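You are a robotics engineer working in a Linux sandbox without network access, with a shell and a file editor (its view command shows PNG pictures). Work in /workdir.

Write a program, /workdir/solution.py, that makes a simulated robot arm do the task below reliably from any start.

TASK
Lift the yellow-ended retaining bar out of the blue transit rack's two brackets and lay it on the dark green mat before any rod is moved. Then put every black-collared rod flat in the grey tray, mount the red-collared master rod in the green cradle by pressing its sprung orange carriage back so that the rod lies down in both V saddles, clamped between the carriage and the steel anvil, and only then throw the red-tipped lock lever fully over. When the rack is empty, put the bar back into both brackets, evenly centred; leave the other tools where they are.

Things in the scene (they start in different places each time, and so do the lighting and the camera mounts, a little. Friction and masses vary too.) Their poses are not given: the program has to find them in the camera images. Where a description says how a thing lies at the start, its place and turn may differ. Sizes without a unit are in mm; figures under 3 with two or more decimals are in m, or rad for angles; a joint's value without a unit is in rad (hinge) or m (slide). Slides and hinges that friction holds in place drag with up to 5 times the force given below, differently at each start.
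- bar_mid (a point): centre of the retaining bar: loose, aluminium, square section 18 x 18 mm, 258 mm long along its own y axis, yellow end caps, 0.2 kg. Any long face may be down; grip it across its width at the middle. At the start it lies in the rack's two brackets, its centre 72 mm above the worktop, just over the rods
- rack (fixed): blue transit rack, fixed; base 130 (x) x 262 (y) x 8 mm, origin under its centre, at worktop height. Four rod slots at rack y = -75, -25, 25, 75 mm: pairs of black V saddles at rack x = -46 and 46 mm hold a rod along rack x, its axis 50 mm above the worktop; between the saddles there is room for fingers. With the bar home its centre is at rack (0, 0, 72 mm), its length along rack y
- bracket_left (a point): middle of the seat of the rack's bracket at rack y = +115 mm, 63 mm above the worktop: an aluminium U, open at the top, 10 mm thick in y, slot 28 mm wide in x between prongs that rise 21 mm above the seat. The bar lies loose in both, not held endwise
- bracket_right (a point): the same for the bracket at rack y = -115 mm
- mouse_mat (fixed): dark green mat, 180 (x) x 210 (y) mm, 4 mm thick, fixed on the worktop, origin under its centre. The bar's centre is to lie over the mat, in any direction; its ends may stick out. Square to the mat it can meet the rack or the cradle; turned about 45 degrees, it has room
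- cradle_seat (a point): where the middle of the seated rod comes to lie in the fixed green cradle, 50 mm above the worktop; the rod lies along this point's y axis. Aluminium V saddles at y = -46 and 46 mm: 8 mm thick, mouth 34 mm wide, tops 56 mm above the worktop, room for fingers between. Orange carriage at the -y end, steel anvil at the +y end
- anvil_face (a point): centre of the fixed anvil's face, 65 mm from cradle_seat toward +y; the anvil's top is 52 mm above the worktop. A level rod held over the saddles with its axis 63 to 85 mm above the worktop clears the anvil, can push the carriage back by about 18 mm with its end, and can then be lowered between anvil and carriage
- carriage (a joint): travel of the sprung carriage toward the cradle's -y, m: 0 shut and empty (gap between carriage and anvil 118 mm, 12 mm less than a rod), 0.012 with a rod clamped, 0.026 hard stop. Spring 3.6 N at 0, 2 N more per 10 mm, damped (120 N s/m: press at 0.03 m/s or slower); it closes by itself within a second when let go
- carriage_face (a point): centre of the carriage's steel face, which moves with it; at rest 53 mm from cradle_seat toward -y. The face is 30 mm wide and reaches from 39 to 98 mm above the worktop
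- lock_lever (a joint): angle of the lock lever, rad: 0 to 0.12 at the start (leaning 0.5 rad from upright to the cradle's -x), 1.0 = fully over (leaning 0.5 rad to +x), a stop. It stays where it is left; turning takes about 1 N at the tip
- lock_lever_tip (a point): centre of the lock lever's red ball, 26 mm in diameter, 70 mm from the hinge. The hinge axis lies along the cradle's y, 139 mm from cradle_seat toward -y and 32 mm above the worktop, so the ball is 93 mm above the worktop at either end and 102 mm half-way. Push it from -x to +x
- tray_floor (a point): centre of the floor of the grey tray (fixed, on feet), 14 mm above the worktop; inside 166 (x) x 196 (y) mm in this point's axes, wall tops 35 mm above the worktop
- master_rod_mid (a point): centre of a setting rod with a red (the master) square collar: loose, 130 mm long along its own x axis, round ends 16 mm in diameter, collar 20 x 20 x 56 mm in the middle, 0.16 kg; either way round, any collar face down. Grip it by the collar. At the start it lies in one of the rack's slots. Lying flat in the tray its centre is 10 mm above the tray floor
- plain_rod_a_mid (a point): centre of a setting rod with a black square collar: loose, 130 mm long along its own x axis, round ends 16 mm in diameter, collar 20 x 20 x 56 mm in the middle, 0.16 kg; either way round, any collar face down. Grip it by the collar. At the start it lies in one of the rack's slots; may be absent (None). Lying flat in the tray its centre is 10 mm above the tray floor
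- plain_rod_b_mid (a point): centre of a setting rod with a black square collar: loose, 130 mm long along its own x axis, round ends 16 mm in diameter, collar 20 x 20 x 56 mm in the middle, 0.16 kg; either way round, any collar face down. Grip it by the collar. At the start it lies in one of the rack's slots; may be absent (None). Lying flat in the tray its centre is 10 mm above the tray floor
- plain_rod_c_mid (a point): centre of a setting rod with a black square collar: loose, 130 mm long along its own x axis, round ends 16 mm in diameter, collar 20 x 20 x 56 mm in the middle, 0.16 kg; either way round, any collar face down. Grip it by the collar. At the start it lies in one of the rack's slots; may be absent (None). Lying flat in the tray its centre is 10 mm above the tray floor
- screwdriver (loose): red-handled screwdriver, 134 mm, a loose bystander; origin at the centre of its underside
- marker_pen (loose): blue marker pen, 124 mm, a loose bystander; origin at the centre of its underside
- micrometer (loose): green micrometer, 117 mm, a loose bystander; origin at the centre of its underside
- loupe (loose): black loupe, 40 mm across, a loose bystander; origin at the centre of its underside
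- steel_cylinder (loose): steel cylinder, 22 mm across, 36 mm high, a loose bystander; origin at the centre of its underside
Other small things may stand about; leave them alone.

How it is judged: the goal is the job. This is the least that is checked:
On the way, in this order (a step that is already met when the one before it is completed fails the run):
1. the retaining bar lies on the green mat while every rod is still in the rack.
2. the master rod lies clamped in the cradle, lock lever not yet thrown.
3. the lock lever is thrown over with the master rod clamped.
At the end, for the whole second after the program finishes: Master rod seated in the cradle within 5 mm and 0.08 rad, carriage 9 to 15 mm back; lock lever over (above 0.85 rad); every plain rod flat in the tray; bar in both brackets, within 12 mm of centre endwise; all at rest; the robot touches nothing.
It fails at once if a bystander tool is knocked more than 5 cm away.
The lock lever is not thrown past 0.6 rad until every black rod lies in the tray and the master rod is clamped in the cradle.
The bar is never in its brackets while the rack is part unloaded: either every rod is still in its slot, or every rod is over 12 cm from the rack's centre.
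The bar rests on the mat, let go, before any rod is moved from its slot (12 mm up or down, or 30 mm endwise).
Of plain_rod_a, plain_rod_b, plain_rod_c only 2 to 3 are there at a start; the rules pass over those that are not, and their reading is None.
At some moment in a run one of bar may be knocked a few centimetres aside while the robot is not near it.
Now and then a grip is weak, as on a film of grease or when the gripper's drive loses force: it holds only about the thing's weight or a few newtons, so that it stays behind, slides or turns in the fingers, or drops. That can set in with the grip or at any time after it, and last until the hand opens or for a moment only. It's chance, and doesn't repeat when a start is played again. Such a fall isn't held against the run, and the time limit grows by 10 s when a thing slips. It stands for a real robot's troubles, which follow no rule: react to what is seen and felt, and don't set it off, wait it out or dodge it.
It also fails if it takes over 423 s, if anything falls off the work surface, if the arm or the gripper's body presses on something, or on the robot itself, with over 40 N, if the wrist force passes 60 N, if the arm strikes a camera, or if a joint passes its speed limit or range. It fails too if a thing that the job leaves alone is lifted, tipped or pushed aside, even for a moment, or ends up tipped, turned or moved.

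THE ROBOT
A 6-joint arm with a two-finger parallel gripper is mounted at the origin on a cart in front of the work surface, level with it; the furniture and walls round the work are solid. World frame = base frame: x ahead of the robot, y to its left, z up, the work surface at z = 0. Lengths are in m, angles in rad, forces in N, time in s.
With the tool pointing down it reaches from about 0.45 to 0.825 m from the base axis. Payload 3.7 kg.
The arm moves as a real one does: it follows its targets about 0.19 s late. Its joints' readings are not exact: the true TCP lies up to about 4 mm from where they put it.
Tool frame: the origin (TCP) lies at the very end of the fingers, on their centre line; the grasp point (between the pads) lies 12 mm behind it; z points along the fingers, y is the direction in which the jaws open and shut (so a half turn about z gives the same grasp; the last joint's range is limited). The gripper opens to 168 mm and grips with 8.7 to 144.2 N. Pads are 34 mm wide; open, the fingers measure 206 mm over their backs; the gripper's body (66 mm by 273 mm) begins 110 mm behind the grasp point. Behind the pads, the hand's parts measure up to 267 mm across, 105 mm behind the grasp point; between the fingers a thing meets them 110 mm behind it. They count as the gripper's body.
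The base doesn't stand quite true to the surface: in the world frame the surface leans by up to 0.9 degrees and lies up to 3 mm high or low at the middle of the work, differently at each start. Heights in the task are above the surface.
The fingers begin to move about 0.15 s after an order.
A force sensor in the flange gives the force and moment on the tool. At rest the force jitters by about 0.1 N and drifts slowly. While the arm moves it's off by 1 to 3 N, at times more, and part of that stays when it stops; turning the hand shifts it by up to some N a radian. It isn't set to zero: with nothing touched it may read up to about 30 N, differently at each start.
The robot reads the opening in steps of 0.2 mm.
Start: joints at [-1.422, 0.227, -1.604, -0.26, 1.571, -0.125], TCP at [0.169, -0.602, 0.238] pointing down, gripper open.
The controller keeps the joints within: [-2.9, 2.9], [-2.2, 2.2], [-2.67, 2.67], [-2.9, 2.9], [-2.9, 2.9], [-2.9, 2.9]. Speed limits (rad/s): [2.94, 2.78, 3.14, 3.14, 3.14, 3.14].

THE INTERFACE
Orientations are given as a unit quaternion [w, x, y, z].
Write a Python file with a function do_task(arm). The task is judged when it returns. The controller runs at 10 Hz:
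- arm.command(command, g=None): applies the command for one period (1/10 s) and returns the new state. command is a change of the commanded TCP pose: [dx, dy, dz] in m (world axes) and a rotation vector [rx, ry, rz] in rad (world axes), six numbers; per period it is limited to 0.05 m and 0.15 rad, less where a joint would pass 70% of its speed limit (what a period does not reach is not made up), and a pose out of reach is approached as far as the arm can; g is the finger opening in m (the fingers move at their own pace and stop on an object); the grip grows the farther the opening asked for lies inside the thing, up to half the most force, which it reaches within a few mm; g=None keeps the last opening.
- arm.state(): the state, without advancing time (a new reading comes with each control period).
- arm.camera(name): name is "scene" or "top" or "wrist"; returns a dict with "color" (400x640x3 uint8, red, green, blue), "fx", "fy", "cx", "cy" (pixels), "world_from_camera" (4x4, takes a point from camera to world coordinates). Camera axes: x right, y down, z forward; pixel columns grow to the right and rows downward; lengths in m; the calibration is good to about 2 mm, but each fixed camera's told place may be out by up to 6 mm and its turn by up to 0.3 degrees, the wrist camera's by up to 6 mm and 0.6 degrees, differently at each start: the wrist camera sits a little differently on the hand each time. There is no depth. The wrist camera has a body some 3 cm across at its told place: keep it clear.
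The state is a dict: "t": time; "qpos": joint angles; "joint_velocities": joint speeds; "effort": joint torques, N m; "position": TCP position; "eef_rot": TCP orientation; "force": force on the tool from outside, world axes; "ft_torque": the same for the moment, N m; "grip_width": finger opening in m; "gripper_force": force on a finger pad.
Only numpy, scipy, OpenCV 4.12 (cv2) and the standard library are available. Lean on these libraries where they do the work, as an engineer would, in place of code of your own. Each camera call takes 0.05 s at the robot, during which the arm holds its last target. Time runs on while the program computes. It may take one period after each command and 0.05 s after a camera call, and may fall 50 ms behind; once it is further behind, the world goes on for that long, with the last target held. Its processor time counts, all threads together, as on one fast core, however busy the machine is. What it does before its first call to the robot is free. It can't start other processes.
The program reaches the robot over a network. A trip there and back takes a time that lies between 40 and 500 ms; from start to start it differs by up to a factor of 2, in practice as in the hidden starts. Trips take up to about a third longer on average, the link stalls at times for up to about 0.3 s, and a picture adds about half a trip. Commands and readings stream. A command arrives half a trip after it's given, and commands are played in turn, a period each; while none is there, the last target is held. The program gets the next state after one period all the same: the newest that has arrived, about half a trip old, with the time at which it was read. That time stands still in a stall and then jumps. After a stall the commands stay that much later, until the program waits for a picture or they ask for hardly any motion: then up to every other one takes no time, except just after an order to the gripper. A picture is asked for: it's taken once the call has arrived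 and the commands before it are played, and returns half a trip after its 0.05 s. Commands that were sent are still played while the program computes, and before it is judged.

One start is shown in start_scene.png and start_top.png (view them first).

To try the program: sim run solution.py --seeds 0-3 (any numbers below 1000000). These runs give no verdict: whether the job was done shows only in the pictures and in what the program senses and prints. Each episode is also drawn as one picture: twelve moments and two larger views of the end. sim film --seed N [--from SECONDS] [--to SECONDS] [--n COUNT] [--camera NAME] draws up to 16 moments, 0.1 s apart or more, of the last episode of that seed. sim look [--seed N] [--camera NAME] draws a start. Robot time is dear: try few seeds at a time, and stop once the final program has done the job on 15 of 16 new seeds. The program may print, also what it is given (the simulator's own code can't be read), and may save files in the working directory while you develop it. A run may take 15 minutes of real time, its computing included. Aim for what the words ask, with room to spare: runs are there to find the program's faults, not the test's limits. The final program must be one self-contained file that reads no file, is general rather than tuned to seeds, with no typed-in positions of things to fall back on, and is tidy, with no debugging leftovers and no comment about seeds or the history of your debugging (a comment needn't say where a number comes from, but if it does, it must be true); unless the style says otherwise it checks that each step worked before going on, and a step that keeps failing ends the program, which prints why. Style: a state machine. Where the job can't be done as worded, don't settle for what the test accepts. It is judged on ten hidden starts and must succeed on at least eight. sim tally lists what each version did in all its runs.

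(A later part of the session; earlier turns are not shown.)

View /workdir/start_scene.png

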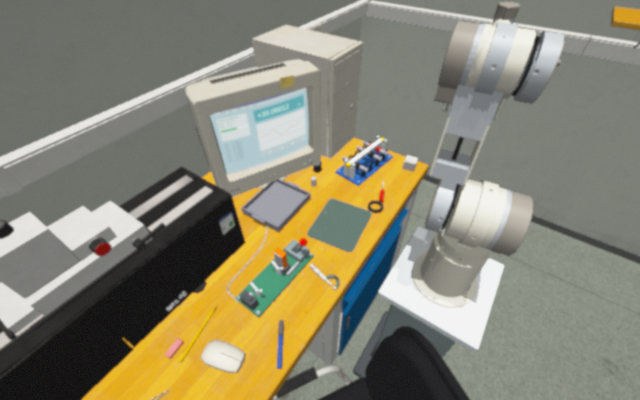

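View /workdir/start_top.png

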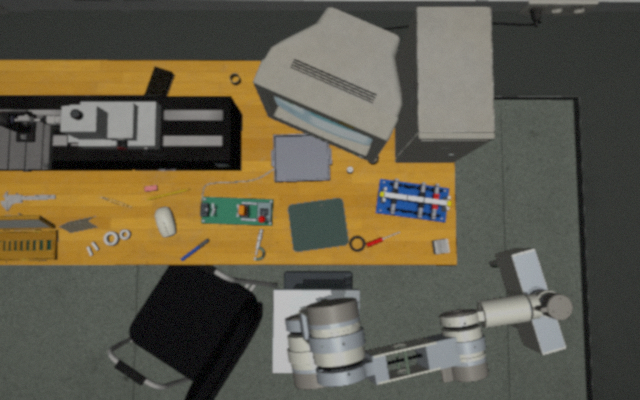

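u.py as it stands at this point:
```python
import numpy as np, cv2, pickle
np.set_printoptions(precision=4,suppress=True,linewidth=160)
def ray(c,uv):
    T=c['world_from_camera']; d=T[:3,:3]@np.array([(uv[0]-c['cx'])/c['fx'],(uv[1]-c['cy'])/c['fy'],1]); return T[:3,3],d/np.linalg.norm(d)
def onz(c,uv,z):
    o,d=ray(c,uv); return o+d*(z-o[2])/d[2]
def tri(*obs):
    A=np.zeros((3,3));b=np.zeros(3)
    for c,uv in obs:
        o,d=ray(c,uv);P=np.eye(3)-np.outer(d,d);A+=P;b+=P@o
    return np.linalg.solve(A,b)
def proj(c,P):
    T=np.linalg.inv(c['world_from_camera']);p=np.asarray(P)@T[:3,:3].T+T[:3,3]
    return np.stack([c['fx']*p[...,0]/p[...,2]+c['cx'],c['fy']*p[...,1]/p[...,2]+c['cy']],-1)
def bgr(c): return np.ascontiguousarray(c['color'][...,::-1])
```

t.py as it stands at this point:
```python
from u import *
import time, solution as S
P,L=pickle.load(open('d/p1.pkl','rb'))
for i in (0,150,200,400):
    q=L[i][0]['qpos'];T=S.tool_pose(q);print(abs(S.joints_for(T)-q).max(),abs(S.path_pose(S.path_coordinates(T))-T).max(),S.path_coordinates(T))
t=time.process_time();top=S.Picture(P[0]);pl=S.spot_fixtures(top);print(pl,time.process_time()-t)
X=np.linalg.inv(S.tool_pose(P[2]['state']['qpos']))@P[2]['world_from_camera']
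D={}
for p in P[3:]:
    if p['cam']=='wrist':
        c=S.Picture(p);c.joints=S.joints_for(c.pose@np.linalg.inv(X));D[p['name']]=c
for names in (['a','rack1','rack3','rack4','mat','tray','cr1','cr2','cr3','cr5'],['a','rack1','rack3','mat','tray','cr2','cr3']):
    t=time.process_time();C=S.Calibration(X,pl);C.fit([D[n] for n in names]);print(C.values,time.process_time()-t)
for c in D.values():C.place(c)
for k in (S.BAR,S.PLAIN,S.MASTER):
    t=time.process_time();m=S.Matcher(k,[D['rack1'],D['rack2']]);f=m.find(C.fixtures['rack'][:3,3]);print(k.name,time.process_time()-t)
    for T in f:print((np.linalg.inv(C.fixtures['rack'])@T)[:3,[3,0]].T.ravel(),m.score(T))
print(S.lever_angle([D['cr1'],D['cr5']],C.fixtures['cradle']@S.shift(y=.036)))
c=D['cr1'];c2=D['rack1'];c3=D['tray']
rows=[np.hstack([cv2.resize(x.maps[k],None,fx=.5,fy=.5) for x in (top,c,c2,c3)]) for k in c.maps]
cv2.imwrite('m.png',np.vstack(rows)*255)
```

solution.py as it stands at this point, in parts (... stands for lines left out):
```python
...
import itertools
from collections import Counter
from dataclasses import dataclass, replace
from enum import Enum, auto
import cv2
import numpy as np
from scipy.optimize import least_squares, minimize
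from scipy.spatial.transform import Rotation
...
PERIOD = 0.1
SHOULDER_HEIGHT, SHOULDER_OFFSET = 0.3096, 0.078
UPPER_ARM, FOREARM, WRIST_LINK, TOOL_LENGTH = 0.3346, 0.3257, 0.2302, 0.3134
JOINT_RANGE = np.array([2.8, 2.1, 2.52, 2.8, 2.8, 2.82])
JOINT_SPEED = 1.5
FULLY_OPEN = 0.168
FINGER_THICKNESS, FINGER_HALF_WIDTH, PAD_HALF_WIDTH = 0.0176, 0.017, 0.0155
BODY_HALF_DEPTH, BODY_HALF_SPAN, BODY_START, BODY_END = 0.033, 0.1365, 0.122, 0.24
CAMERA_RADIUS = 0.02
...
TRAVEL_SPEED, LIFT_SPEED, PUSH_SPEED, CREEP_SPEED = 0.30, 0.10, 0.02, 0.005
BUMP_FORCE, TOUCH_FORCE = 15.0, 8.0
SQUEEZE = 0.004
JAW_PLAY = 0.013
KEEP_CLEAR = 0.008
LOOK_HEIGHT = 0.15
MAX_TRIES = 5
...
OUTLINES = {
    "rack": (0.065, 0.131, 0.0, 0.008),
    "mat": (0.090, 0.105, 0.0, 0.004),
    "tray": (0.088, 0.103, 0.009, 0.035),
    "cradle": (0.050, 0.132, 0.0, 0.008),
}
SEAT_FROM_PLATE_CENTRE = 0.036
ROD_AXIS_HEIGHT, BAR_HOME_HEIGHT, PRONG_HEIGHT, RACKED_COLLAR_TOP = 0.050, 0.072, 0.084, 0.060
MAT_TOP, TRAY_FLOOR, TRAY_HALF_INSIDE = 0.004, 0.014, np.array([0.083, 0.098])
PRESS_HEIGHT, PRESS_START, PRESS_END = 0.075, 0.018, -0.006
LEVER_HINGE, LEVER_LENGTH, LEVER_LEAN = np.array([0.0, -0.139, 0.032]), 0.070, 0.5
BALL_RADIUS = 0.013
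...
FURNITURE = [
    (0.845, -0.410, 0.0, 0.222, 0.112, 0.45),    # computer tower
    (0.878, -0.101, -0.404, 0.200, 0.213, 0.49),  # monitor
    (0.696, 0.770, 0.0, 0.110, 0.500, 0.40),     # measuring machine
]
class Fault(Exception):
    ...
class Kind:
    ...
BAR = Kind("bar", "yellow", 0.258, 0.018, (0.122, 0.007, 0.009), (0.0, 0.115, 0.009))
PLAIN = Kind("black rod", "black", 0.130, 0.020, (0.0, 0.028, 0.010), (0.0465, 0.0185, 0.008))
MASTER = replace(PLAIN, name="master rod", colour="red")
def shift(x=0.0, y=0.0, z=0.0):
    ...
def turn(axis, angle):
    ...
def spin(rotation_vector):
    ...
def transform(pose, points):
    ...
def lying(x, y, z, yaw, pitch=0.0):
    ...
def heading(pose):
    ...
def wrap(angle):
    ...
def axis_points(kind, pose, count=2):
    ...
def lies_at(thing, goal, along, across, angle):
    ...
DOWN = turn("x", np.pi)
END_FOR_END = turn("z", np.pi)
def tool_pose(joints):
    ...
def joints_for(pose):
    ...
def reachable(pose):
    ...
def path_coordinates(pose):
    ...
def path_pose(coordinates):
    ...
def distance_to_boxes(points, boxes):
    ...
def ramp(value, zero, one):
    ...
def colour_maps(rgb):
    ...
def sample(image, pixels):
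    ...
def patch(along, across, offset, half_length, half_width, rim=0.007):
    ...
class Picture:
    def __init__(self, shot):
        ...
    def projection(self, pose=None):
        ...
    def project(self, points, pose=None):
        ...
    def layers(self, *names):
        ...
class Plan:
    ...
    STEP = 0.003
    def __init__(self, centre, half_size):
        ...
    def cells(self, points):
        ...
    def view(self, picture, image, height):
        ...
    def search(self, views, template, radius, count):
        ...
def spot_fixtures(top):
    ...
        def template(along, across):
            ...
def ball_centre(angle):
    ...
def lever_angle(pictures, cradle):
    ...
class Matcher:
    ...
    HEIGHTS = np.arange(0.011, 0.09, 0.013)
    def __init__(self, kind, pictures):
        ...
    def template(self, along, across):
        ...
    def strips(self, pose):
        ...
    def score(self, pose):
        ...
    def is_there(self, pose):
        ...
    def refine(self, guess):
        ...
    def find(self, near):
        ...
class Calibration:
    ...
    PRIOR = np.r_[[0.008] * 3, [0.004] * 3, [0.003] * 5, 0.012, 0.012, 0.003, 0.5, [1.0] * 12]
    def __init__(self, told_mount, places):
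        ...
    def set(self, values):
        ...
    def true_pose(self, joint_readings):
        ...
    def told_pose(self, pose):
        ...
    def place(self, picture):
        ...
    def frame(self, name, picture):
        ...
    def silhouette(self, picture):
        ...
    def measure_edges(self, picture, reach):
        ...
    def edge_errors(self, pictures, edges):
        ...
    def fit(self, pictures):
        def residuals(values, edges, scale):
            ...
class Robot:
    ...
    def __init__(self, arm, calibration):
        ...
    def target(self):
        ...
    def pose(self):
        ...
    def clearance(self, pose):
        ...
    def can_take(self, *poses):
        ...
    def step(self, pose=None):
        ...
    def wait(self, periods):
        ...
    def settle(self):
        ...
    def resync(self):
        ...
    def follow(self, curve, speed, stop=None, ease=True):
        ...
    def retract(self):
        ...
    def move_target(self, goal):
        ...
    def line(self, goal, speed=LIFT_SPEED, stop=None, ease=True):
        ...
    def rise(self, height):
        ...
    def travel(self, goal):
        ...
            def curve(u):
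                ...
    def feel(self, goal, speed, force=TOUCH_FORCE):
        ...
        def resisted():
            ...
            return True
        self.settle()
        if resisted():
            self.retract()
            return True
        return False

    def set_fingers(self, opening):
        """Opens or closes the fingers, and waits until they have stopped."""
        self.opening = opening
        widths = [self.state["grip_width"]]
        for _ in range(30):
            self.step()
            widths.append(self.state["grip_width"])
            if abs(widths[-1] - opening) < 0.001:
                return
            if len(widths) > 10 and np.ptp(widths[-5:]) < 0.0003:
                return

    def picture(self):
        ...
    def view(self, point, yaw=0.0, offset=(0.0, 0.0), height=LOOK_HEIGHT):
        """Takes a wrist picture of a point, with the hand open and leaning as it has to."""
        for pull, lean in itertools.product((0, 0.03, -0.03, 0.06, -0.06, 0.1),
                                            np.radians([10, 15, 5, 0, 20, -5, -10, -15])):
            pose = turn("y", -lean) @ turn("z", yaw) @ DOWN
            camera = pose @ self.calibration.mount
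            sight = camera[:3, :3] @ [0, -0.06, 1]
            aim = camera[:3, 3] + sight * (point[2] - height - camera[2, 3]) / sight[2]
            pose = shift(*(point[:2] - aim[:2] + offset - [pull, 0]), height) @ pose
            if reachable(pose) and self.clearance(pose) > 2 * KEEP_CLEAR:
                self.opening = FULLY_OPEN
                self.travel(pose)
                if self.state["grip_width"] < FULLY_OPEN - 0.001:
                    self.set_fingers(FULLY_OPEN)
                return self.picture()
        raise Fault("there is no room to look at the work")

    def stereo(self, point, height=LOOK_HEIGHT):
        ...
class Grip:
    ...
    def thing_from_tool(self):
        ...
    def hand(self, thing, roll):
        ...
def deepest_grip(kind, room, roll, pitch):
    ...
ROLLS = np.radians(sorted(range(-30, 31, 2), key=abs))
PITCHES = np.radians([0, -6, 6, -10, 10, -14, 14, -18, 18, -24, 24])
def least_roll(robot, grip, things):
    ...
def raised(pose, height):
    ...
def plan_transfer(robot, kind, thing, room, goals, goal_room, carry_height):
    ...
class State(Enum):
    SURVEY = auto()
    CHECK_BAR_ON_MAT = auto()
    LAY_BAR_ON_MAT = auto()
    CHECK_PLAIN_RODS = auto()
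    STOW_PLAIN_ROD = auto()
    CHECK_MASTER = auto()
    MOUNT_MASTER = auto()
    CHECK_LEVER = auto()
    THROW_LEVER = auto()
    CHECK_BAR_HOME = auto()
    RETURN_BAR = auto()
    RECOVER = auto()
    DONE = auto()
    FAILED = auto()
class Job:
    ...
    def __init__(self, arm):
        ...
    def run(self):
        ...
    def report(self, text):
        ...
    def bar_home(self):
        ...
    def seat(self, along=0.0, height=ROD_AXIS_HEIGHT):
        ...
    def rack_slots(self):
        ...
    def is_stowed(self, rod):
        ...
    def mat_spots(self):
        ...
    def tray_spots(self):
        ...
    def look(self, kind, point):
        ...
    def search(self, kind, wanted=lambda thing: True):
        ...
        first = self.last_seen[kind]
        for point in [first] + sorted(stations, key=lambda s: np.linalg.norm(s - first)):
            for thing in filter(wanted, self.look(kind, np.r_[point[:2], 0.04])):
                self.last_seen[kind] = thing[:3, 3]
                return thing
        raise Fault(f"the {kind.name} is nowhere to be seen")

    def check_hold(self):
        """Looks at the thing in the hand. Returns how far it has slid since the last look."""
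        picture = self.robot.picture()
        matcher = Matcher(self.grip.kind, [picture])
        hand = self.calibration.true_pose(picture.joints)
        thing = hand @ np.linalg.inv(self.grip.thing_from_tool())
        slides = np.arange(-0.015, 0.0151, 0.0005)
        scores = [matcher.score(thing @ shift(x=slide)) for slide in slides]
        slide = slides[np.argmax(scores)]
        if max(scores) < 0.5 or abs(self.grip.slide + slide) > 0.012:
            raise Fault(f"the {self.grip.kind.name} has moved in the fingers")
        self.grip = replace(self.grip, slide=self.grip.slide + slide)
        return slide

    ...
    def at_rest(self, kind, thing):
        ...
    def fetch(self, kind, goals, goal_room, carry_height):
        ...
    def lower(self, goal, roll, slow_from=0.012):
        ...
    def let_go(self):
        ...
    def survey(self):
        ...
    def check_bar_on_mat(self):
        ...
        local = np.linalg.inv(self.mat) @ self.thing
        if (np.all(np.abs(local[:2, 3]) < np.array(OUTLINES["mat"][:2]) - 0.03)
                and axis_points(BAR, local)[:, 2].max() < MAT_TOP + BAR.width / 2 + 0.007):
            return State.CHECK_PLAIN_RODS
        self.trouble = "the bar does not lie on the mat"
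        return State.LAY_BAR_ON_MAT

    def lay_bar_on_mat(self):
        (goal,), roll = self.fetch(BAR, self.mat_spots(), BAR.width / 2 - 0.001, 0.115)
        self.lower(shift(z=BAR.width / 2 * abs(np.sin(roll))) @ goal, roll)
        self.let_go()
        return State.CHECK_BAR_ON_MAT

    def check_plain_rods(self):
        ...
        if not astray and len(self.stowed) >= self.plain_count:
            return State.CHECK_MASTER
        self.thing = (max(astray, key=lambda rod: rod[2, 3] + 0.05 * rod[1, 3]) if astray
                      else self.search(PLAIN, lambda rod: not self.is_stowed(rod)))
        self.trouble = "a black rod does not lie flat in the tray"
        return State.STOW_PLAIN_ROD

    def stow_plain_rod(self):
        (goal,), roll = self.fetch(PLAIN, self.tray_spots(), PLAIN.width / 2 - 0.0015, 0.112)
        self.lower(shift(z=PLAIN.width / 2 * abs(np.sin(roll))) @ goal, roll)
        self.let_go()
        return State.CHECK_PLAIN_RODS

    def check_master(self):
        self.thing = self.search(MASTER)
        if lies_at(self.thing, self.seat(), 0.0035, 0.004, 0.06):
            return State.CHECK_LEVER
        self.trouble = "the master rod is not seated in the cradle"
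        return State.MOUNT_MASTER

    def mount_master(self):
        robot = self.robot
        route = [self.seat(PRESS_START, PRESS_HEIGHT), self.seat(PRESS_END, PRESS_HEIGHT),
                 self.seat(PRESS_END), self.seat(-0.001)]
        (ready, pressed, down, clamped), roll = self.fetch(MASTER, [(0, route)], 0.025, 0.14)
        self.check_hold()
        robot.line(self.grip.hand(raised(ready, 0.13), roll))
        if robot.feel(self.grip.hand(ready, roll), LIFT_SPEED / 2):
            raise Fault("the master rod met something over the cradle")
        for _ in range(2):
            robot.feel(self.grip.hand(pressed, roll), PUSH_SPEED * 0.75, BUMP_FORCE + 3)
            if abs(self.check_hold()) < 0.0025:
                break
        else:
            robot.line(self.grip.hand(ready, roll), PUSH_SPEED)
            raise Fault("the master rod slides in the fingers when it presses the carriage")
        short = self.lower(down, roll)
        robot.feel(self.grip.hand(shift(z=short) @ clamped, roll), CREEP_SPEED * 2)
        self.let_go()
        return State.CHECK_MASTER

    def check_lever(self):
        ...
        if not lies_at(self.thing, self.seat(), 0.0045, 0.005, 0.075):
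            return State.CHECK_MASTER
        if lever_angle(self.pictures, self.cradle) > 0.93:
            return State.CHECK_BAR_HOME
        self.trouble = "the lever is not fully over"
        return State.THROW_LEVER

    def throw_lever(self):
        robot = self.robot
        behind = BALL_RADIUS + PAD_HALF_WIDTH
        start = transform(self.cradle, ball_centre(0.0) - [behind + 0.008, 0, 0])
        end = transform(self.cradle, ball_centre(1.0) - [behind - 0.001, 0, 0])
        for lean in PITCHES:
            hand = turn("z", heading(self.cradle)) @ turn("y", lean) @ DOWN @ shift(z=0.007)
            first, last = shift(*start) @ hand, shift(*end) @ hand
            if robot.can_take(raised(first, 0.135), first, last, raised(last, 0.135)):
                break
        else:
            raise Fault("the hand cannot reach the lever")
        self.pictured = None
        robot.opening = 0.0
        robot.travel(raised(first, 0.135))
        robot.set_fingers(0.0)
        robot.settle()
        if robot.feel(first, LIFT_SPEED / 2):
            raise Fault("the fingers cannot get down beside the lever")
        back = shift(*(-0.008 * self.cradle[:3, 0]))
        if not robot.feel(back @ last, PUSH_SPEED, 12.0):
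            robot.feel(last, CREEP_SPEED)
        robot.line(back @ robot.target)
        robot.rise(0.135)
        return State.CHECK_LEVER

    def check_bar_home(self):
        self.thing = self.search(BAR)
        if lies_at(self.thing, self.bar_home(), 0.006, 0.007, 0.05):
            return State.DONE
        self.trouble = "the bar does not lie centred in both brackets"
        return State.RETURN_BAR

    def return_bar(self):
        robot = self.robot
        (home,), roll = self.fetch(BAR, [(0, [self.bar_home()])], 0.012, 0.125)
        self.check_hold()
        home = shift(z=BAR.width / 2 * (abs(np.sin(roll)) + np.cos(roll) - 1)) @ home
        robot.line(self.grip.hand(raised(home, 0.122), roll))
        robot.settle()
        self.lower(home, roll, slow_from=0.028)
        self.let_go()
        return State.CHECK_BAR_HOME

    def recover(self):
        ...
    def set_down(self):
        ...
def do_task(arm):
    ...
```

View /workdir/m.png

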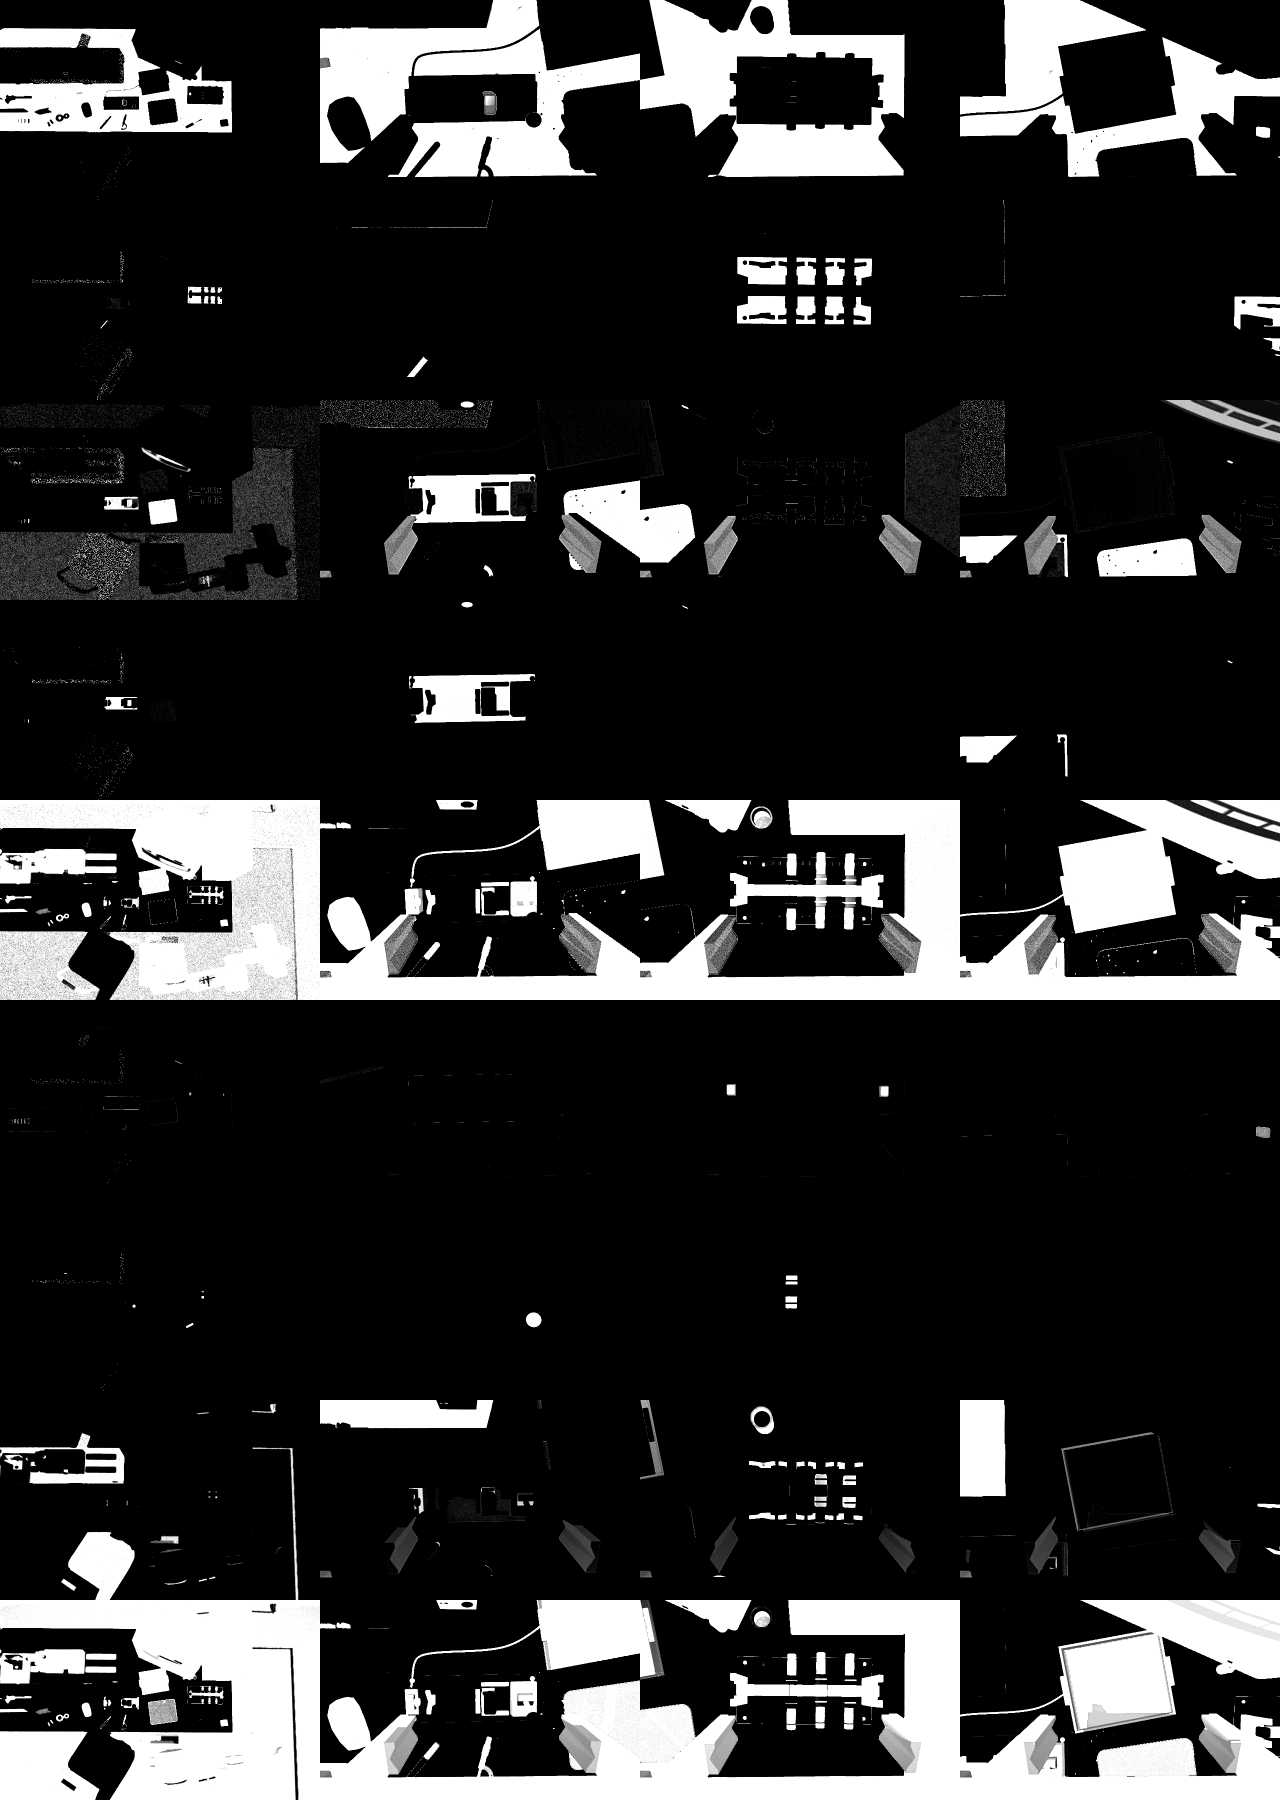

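```bash
cd /workdir; for s in $(seq 7 20); do sim look --seed $s --camera top >/dev/null; done; cat > t.py <<'E'
from u import *
import solution as S
P,L=pickle.load(open('d/p1.pkl','rb'))
out=[]
for i in list(range(1,7))+list(range(24,38)):
    im=cv2.imread(f'pics/look_{i}.png');top=S.Picture(dict(P[0],color=im[...,::-1]));pl=S.spot_fixtures(top)
    for n,(x,y,a) in pl.items():
        hx,hy,_,z=S.OUTLINES[n];u=top.project(S.transform(S.lying(x,y,z,a),[(-hx,-hy,0),(hx,-hy,0),(hx,hy,0),(-hx,hy,0)]));cv2.polylines(im,[np.int32(u+.5)],True,(255,0,255))
    print(i,{k:np.round(v,2).tolist() for k,v in pl.items()})
    out.append(im[100:290,150:530])
cv2.imwrite('m.png',np.vstack([np.hstack(out[k:k+4]) for k in range(0,20,4)]))
E
OMP_NUM_THREADS=1 python3 t.py
cat > hook.py <<'E'


# ---- development logging
import pickle, hashlib, traceback, time
np.set_printoptions(precision=4, suppress=True, linewidth=170)
class Spy:
    def __init__(s, arm): s.a=arm; s.log=[]; s.shots=[]; s.tag=''; s.job=None
    def state(s): return s.a.state()
    def command(s, c, g=None):
        st=s.a.command(c,g)
        if s.job: s.log.append(dict(st,tag=s.tag,g=g,true=s.job.robot.pose,target=s.job.robot.target))
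        return st
    def camera(s,n):
        c=s.a.camera(n); s.shots.append(dict(c,cam=n,tag=s.tag,t=s.a.state()['t'])); return c
SPY=None
def _wrap(cls,name,fmt):
    f=getattr(cls,name)
    def g(self,*a,**k):
        old=SPY.tag; SPY.tag=old+'/'+name
        try: r=f(self,*a,**k)
        finally: SPY.tag=old
        if fmt: fmt(self,a,r)
        return r
    setattr(cls,name,g)
def _d(T): return f"({T[0,3]*1e3:.1f},{T[1,3]*1e3:.1f},{T[2,3]*1e3:.1f}) yaw {np.degrees(heading(T)):.1f} pitch {np.degrees(T[2,0]):.1f}"
def _found(m,a,r):
    j=SPY.job
    for T in r:
        n,F=min((('rack',j.rack),('mat',j.mat),('tray',j.tray),('seat',j.cradle)),key=lambda f:np.linalg.norm((f[1]-T)[:2,3]))
        print('      see',m.kind.name,n,_d(np.linalg.inv(F)@T),f'score {m.score(T):.2f}')
_wrap(Matcher,'find',_found)
_wrap(Job,'fetch',lambda j,a,r:print(f"      pitch {np.degrees(j.grip.pitch):.0f} depth {j.grip.depth*1e3:.1f} goalroll {np.degrees(r[1]):.0f} w {j.robot.state['grip_width']*1e3:.1f} f {j.robot.state['gripper_force']:.0f}"))
_wrap(Job,'lower',lambda j,a,r:print(f"      lowered {r*1e3:.1f}"))
_wrap(Job,'check_hold',lambda j,a,r:print(f"      slide {r*1e3:.1f}"))
_wrap(Calibration,'fit',lambda c,a,r:print('      cal',c.values[:15]*1e3,'\n     ',c.values[15:]))
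for n in('feel','travel','line','set_fingers','picture','settle'): _wrap(Robot,n,None)
for n in('let_go','throw_lever','mount_master','return_bar','lay_bar_on_mat','stow_plain_rod','recover'): _wrap(Job,n,None)
_la=lever_angle
def lever_angle(*a):
    r=_la(*a); print('      lever',round(r,2)); return r
def script(job): job.run()
def do_task(arm):
    global SPY
    SPY=Spy(arm); job=None
    try:
        job=Job(SPY); SPY.job=job; script(job)
    except Exception: traceback.print_exc(); print(traceback.format_exc())
    name='d/r_'+hashlib.md5(SPY.shots[0]['world_from_camera'].tobytes()).hexdigest()[:5]+'.pkl'
    print('saved',name)
    pickle.dump(dict(log=SPY.log,shots=SPY.shots,values=job.calibration.values,mount=job.calibration.told_mount,rough=job.rough_places),open(name,'wb'))
E
cat > touch.py <<'E'
def script(job):
    job.survey(); r=job.robot; job.report('surveyed')
    print(Matcher(BAR,job.pictures).find(job.pictured))
    r.opening=0.02
    P=shift(job.mat[0,3]+.065,job.mat[1,3],0.004)@DOWN
    r.travel(raised(P,.135)); r.line(shift(z=.004)@P); r.wait(15); f0=np.mean(r.forces[-5:],0)
    for z in np.arange(.003,-.004,-.0005):
        r.move_target(shift(z=z)@P); r.wait(10); f=np.mean(r.forces[-2:],0)-f0
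        print(round(z*1e3,1),round((r.pose[2,3]-.004)*1e3,2),f)
        if f[2]>20: break
    r.rise(.1)
E
cat solution.py hook.py touch.py > dev.py; sim run dev.py --seeds 6
```

View /workdir/m.png

```text
1 {'rack': [0.51, -0.32, 0.17], 'mat': [0.42, 0.02, 0.17], 'tray': [0.61, 0.15, 0.1], 'cradle': [0.45, 0.34, 0.17]}
2 {'rack': [0.51, -0.33, 0.03], 'mat': [0.41, 0.01, 0.17], 'tray': [0.63, 0.1, 0.1], 'cradle': [0.47, 0.27, 0.17]}
3 {'rack': [0.52, -0.33, 0.03], 'mat': [0.41, 0.0, 0.17], 'tray': [0.63, 0.04, -0.1], 'cradle': [0.48, 0.27, 0.03]}
4 {'rack': [0.47, -0.31, -0.03], 'mat': [0.38, 0.02, 0.17], 'tray': [0.6, 0.05, 0.03], 'cradle': [0.44, 0.29, -0.03]}
5 {'rack': [0.5, -0.25, -0.03], 'mat': [0.4, 0.01, 0.17], 'tray': [0.6, 0.07, -0.1], 'cradle': [0.47, 0.31, 0.1]}
6 {'rack': [0.53, -0.34, -0.03], 'mat': [0.41, 0.02, 0.1], 'tray': [0.62, 0.08, -0.17], 'cradle': [0.46, 0.29, 0.03]}
24 {'rack': [0.53, -0.27, -0.03], 'mat': [0.42, 0.03, 0.17], 'tray': [0.62, 0.06, -0.03], 'cradle': [0.49, 0.34, 0.03]}
25 {'rack': [0.52, -0.24, 0.1], 'mat': [0.4, 0.02, 0.17], 'tray': [0.61, 0.05, -0.03], 'cradle': [0.45, 0.31, 0.1]}
26 {'rack': [0.5, -0.32, 0.03], 'mat': [0.41, -0.01, 0.1], 'tray': [0.63, 0.07, -0.03], 'cradle': [0.48, 0.29, 0.03]}
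27 {'rack': [0.5, -0.28, 0.1], 'mat': [0.41, 0.03, 0.17], 'tray': [0.64, 0.11, 0.03], 'cradle': [0.46, 0.31, -0.03]}
28 {'rack': [0.46, -0.35, -0.17], 'mat': [0.38, 0.01, 0.1], 'tray': [0.61, 0.06, 0.03], 'cradle': [0.43, 0.32, -0.17]}
29 {'rack': [0.45, -0.27, -0.03], 'mat': [0.4, 0.02, 0.1], 'tray': [0.64, 0.09, -0.17], 'cradle': [0.45, 0.28, -0.1]}
30 {'rack': [0.47, -0.35, 0.17], 'mat': [0.42, 0.0, 0.17], 'tray': [0.64, 0.07, -0.03], 'cradle': [0.43, 0.37, -0.1]}
31 {'rack': [0.5, -0.27, 0.1], 'mat': [0.39, 0.01, 0.17], 'tray': [0.62, 0.08, 0.03], 'cradle': [0.37, 0.36, -0.03]}
32 {'rack': [0.49, -0.35, -0.1], 'mat': [0.4, 0.0, 0.17], 'tray': [0.65, 0.08, -0.03], 'cradle': [0.46, 0.28, -0.1]}
33 {'rack': [0.49, -0.28, -0.03], 'mat': [0.41, 0.0, 0.17], 'tray': [0.63, 0.04, 0.1], 'cradle': [0.46, 0.3, -0.17]}
34 {'rack': [0.48, -0.36, -0.03], 'mat': [0.42, 0.01, 0.17], 'tray': [0.6, 0.15, 0.17], 'cradle': [0.43, 0.37, 0.17]}
35 {'rack': [0.5, -0.31, -0.1], 'mat': [0.4, -0.0, 0.17], 'tray': [0.64, 0.03, -0.1], 'cradle': [0.45, 0.29, 0.03]}
36 {'rack': [0.52, -0.34, -0.1], 'mat': [0.4, 0.01, 0.17], 'tray': [0.64, 0.08, 0.17], 'cradle': [0.45, 0.31, -0.1]}
37 {'rack': [0.51, -0.33, 0.03], 'mat': [0.4, 0.02, 0.17], 'tray': [0.61, 0.1, -0.03], 'cradle': [0.45, 0.34, -0.1]}
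seed 6: stopped at 40.22 s: the force at the wrist passed 60 N (40.22 s, 3.28 s of it while the program computed)
  peaks (forces smoothed over 0.04 s; joint_speed as a share of its limit): {'wrist_N': 85.37, 'joint_speed': 0.45}
  printed:
          cal [  3.041    4.7703   3.1084  -2.8141  -1.2422   3.4487  -2.4378   4.1826   2.1832  -0.4103   5.1206  -3.5229  -7.9796  -2.2919 193.2574] 
          [ 0.5161 -0.3697 -0.051   0.3921 -0.0064  0.1359  0.6048  0.0651 -0.1415  0.4352  0.2722  0.0508]
      24.7 s  surveyed
          see bar rack (-1.5,35.0,71.3) yaw 90.2 pitch 0.3 score 1.36
    [array([[ 0.048 , -0.9988, -0.0002,  0.5164],
           [ 0.9988,  0.048 , -0.0048, -0.3347],
           [ 0.0048,  0.    ,  1.    ,  0.0713],
           [ 0.    ,  0.    ,  0.    ,  1.    ]])]
    3.0 3.0 [ 0.6863 -0.2132  0.2784]
    2.5 2.55 [1.7595 0.0571 0.1842]
    2.0 2.0 [ 1.3065  0.3329 -0.1743]
    1.5 1.54 [ 1.3525 -0.0069 -0.3083]
    1.0 1.11 [-4.5523 -0.3214  7.9719]
    0.5 1.04 [-25.0582   1.4812  39.183 ]
seed 6 drawn, picture: /workdir/pics/film_3_6.png
1 run
```

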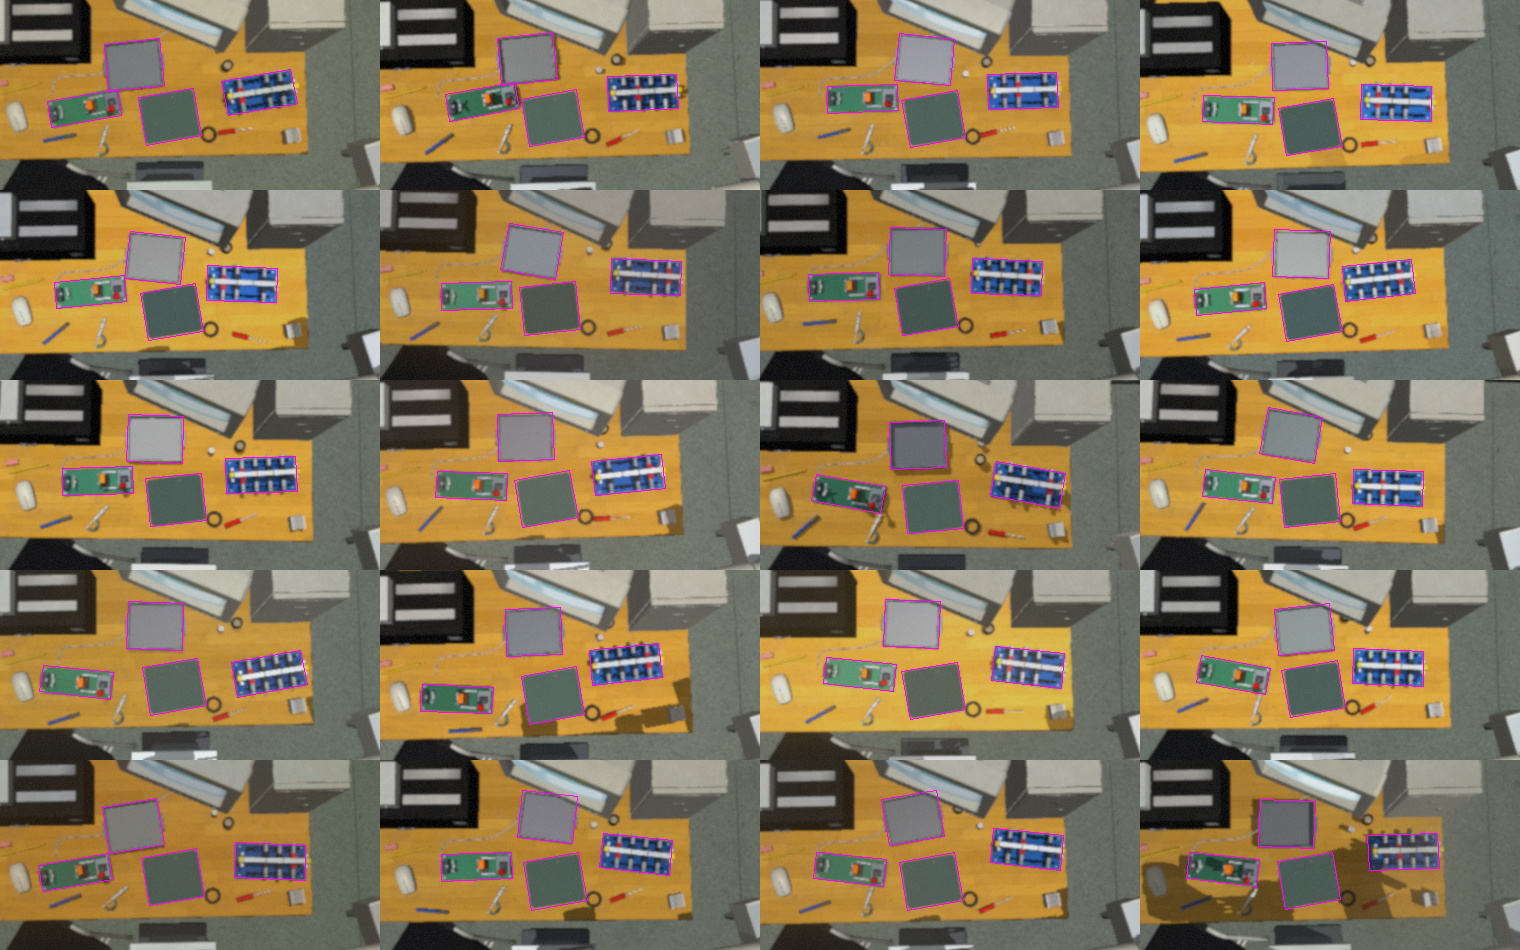

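```bash
cd /workdir; cat > t.py <<'E'
from u import *
import solution as S
P,L=pickle.load(open('d/p1.pkl','rb'))
top=S.Picture(P[0]);pl=S.spot_fixtures(top)
X=np.linalg.inv(S.tool_pose(P[2]['state']['qpos']))@P[2]['world_from_camera']
D={}
for p in P[3:]:
    if p['cam']=='wrist':
        c=S.Picture(p);c.joints=S.joints_for(c.pose@np.linalg.inv(X));c.shot=p;D[p['name']]=c
C=S.Calibration(X,pl);C.fit([D[n] for n in ['a','rack1','rack3','rack4','mat','tray','cr1','cr2','cr3','cr5']])
for c in D.values():C.place(c)
E={k:dict(c.shot,world_from_camera=c.pose) for k,c in D.items()}
pickle.dump((E,C.fixtures),open('d/e.pkl','wb'))
def box(im,c,b,col):
    x,y,a,hx,hy,h=b
    for z in (0,.06,h) if h>.2 else (h,):
        Q=np.array([(-hx,-hy,0),(hx,-hy,0),(hx,hy,0),(-hx,hy,0),(-hx,-hy,0)]);Q=np.concatenate([np.linspace(Q[i],Q[i+1],200) for i in range(4)])
        W=S.transform(S.lying(x,y,z,a),Q);W=W[S.transform(np.linalg.inv(c.pose),W)[:,2]>.05]
        for u in c.project(W)*1.5+.25: cv2.circle(im,(int(u[0]),int(u[1])),0,col)
out=[]
for k in('rack1','rack3','rack4','tray','cr1','cr3'):
    im=cv2.resize(bgr(D[k].shot),None,fx=1.5,fy=1.5,interpolation=cv2.INTER_CUBIC)
    for b in S.FURNITURE:box(im,D[k],b,(255,0,255))
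    def add(F,l):
        for x,y,hx,hy,h in l: box(im,D[k],(*S.transform(F,(x,y,0))[:2],S.heading(F),hx,hy,h),(0,0,255))
    add(C.fixtures['rack'],[(s*.046,0,.004,.098,.056) for s in(-1,1)]+[(0,s*.115,.025,.005,.084) for s in(-1,1)])
    add(C.fixtures['cradle']@S.shift(y=.036),[(0,s*.046,.023,.004,.056) for s in(-1,1)]+[(0,.08,.025,.015,.052),(0,-.066,.016,.014,.099),(0,-.139,.036,.024,.045),(0,-.082,.034,.03,.018)])
    out.append(im)
cv2.imwrite('m.png',np.vstack([np.hstack(out[k:k+2]) for k in (0,2,4)]))
print(onz(E['rack1'],(303,68),0),onz(E['rack1'],(526,69),0),onz(E['rack2'],(347,58),0),onz(E['rack3'],(160,203),0))
E
OMP_NUM_THREADS=1 python3 t.py
```

View /workdir/m.png

View /workdir/pics/film_3_6.png

```text
[ 0.6286 -0.3005  0.    ] [ 0.6267 -0.5227  0.    ] [ 0.6287 -0.3014  0.    ] [ 0.6326 -0.2947  0.    ]
```

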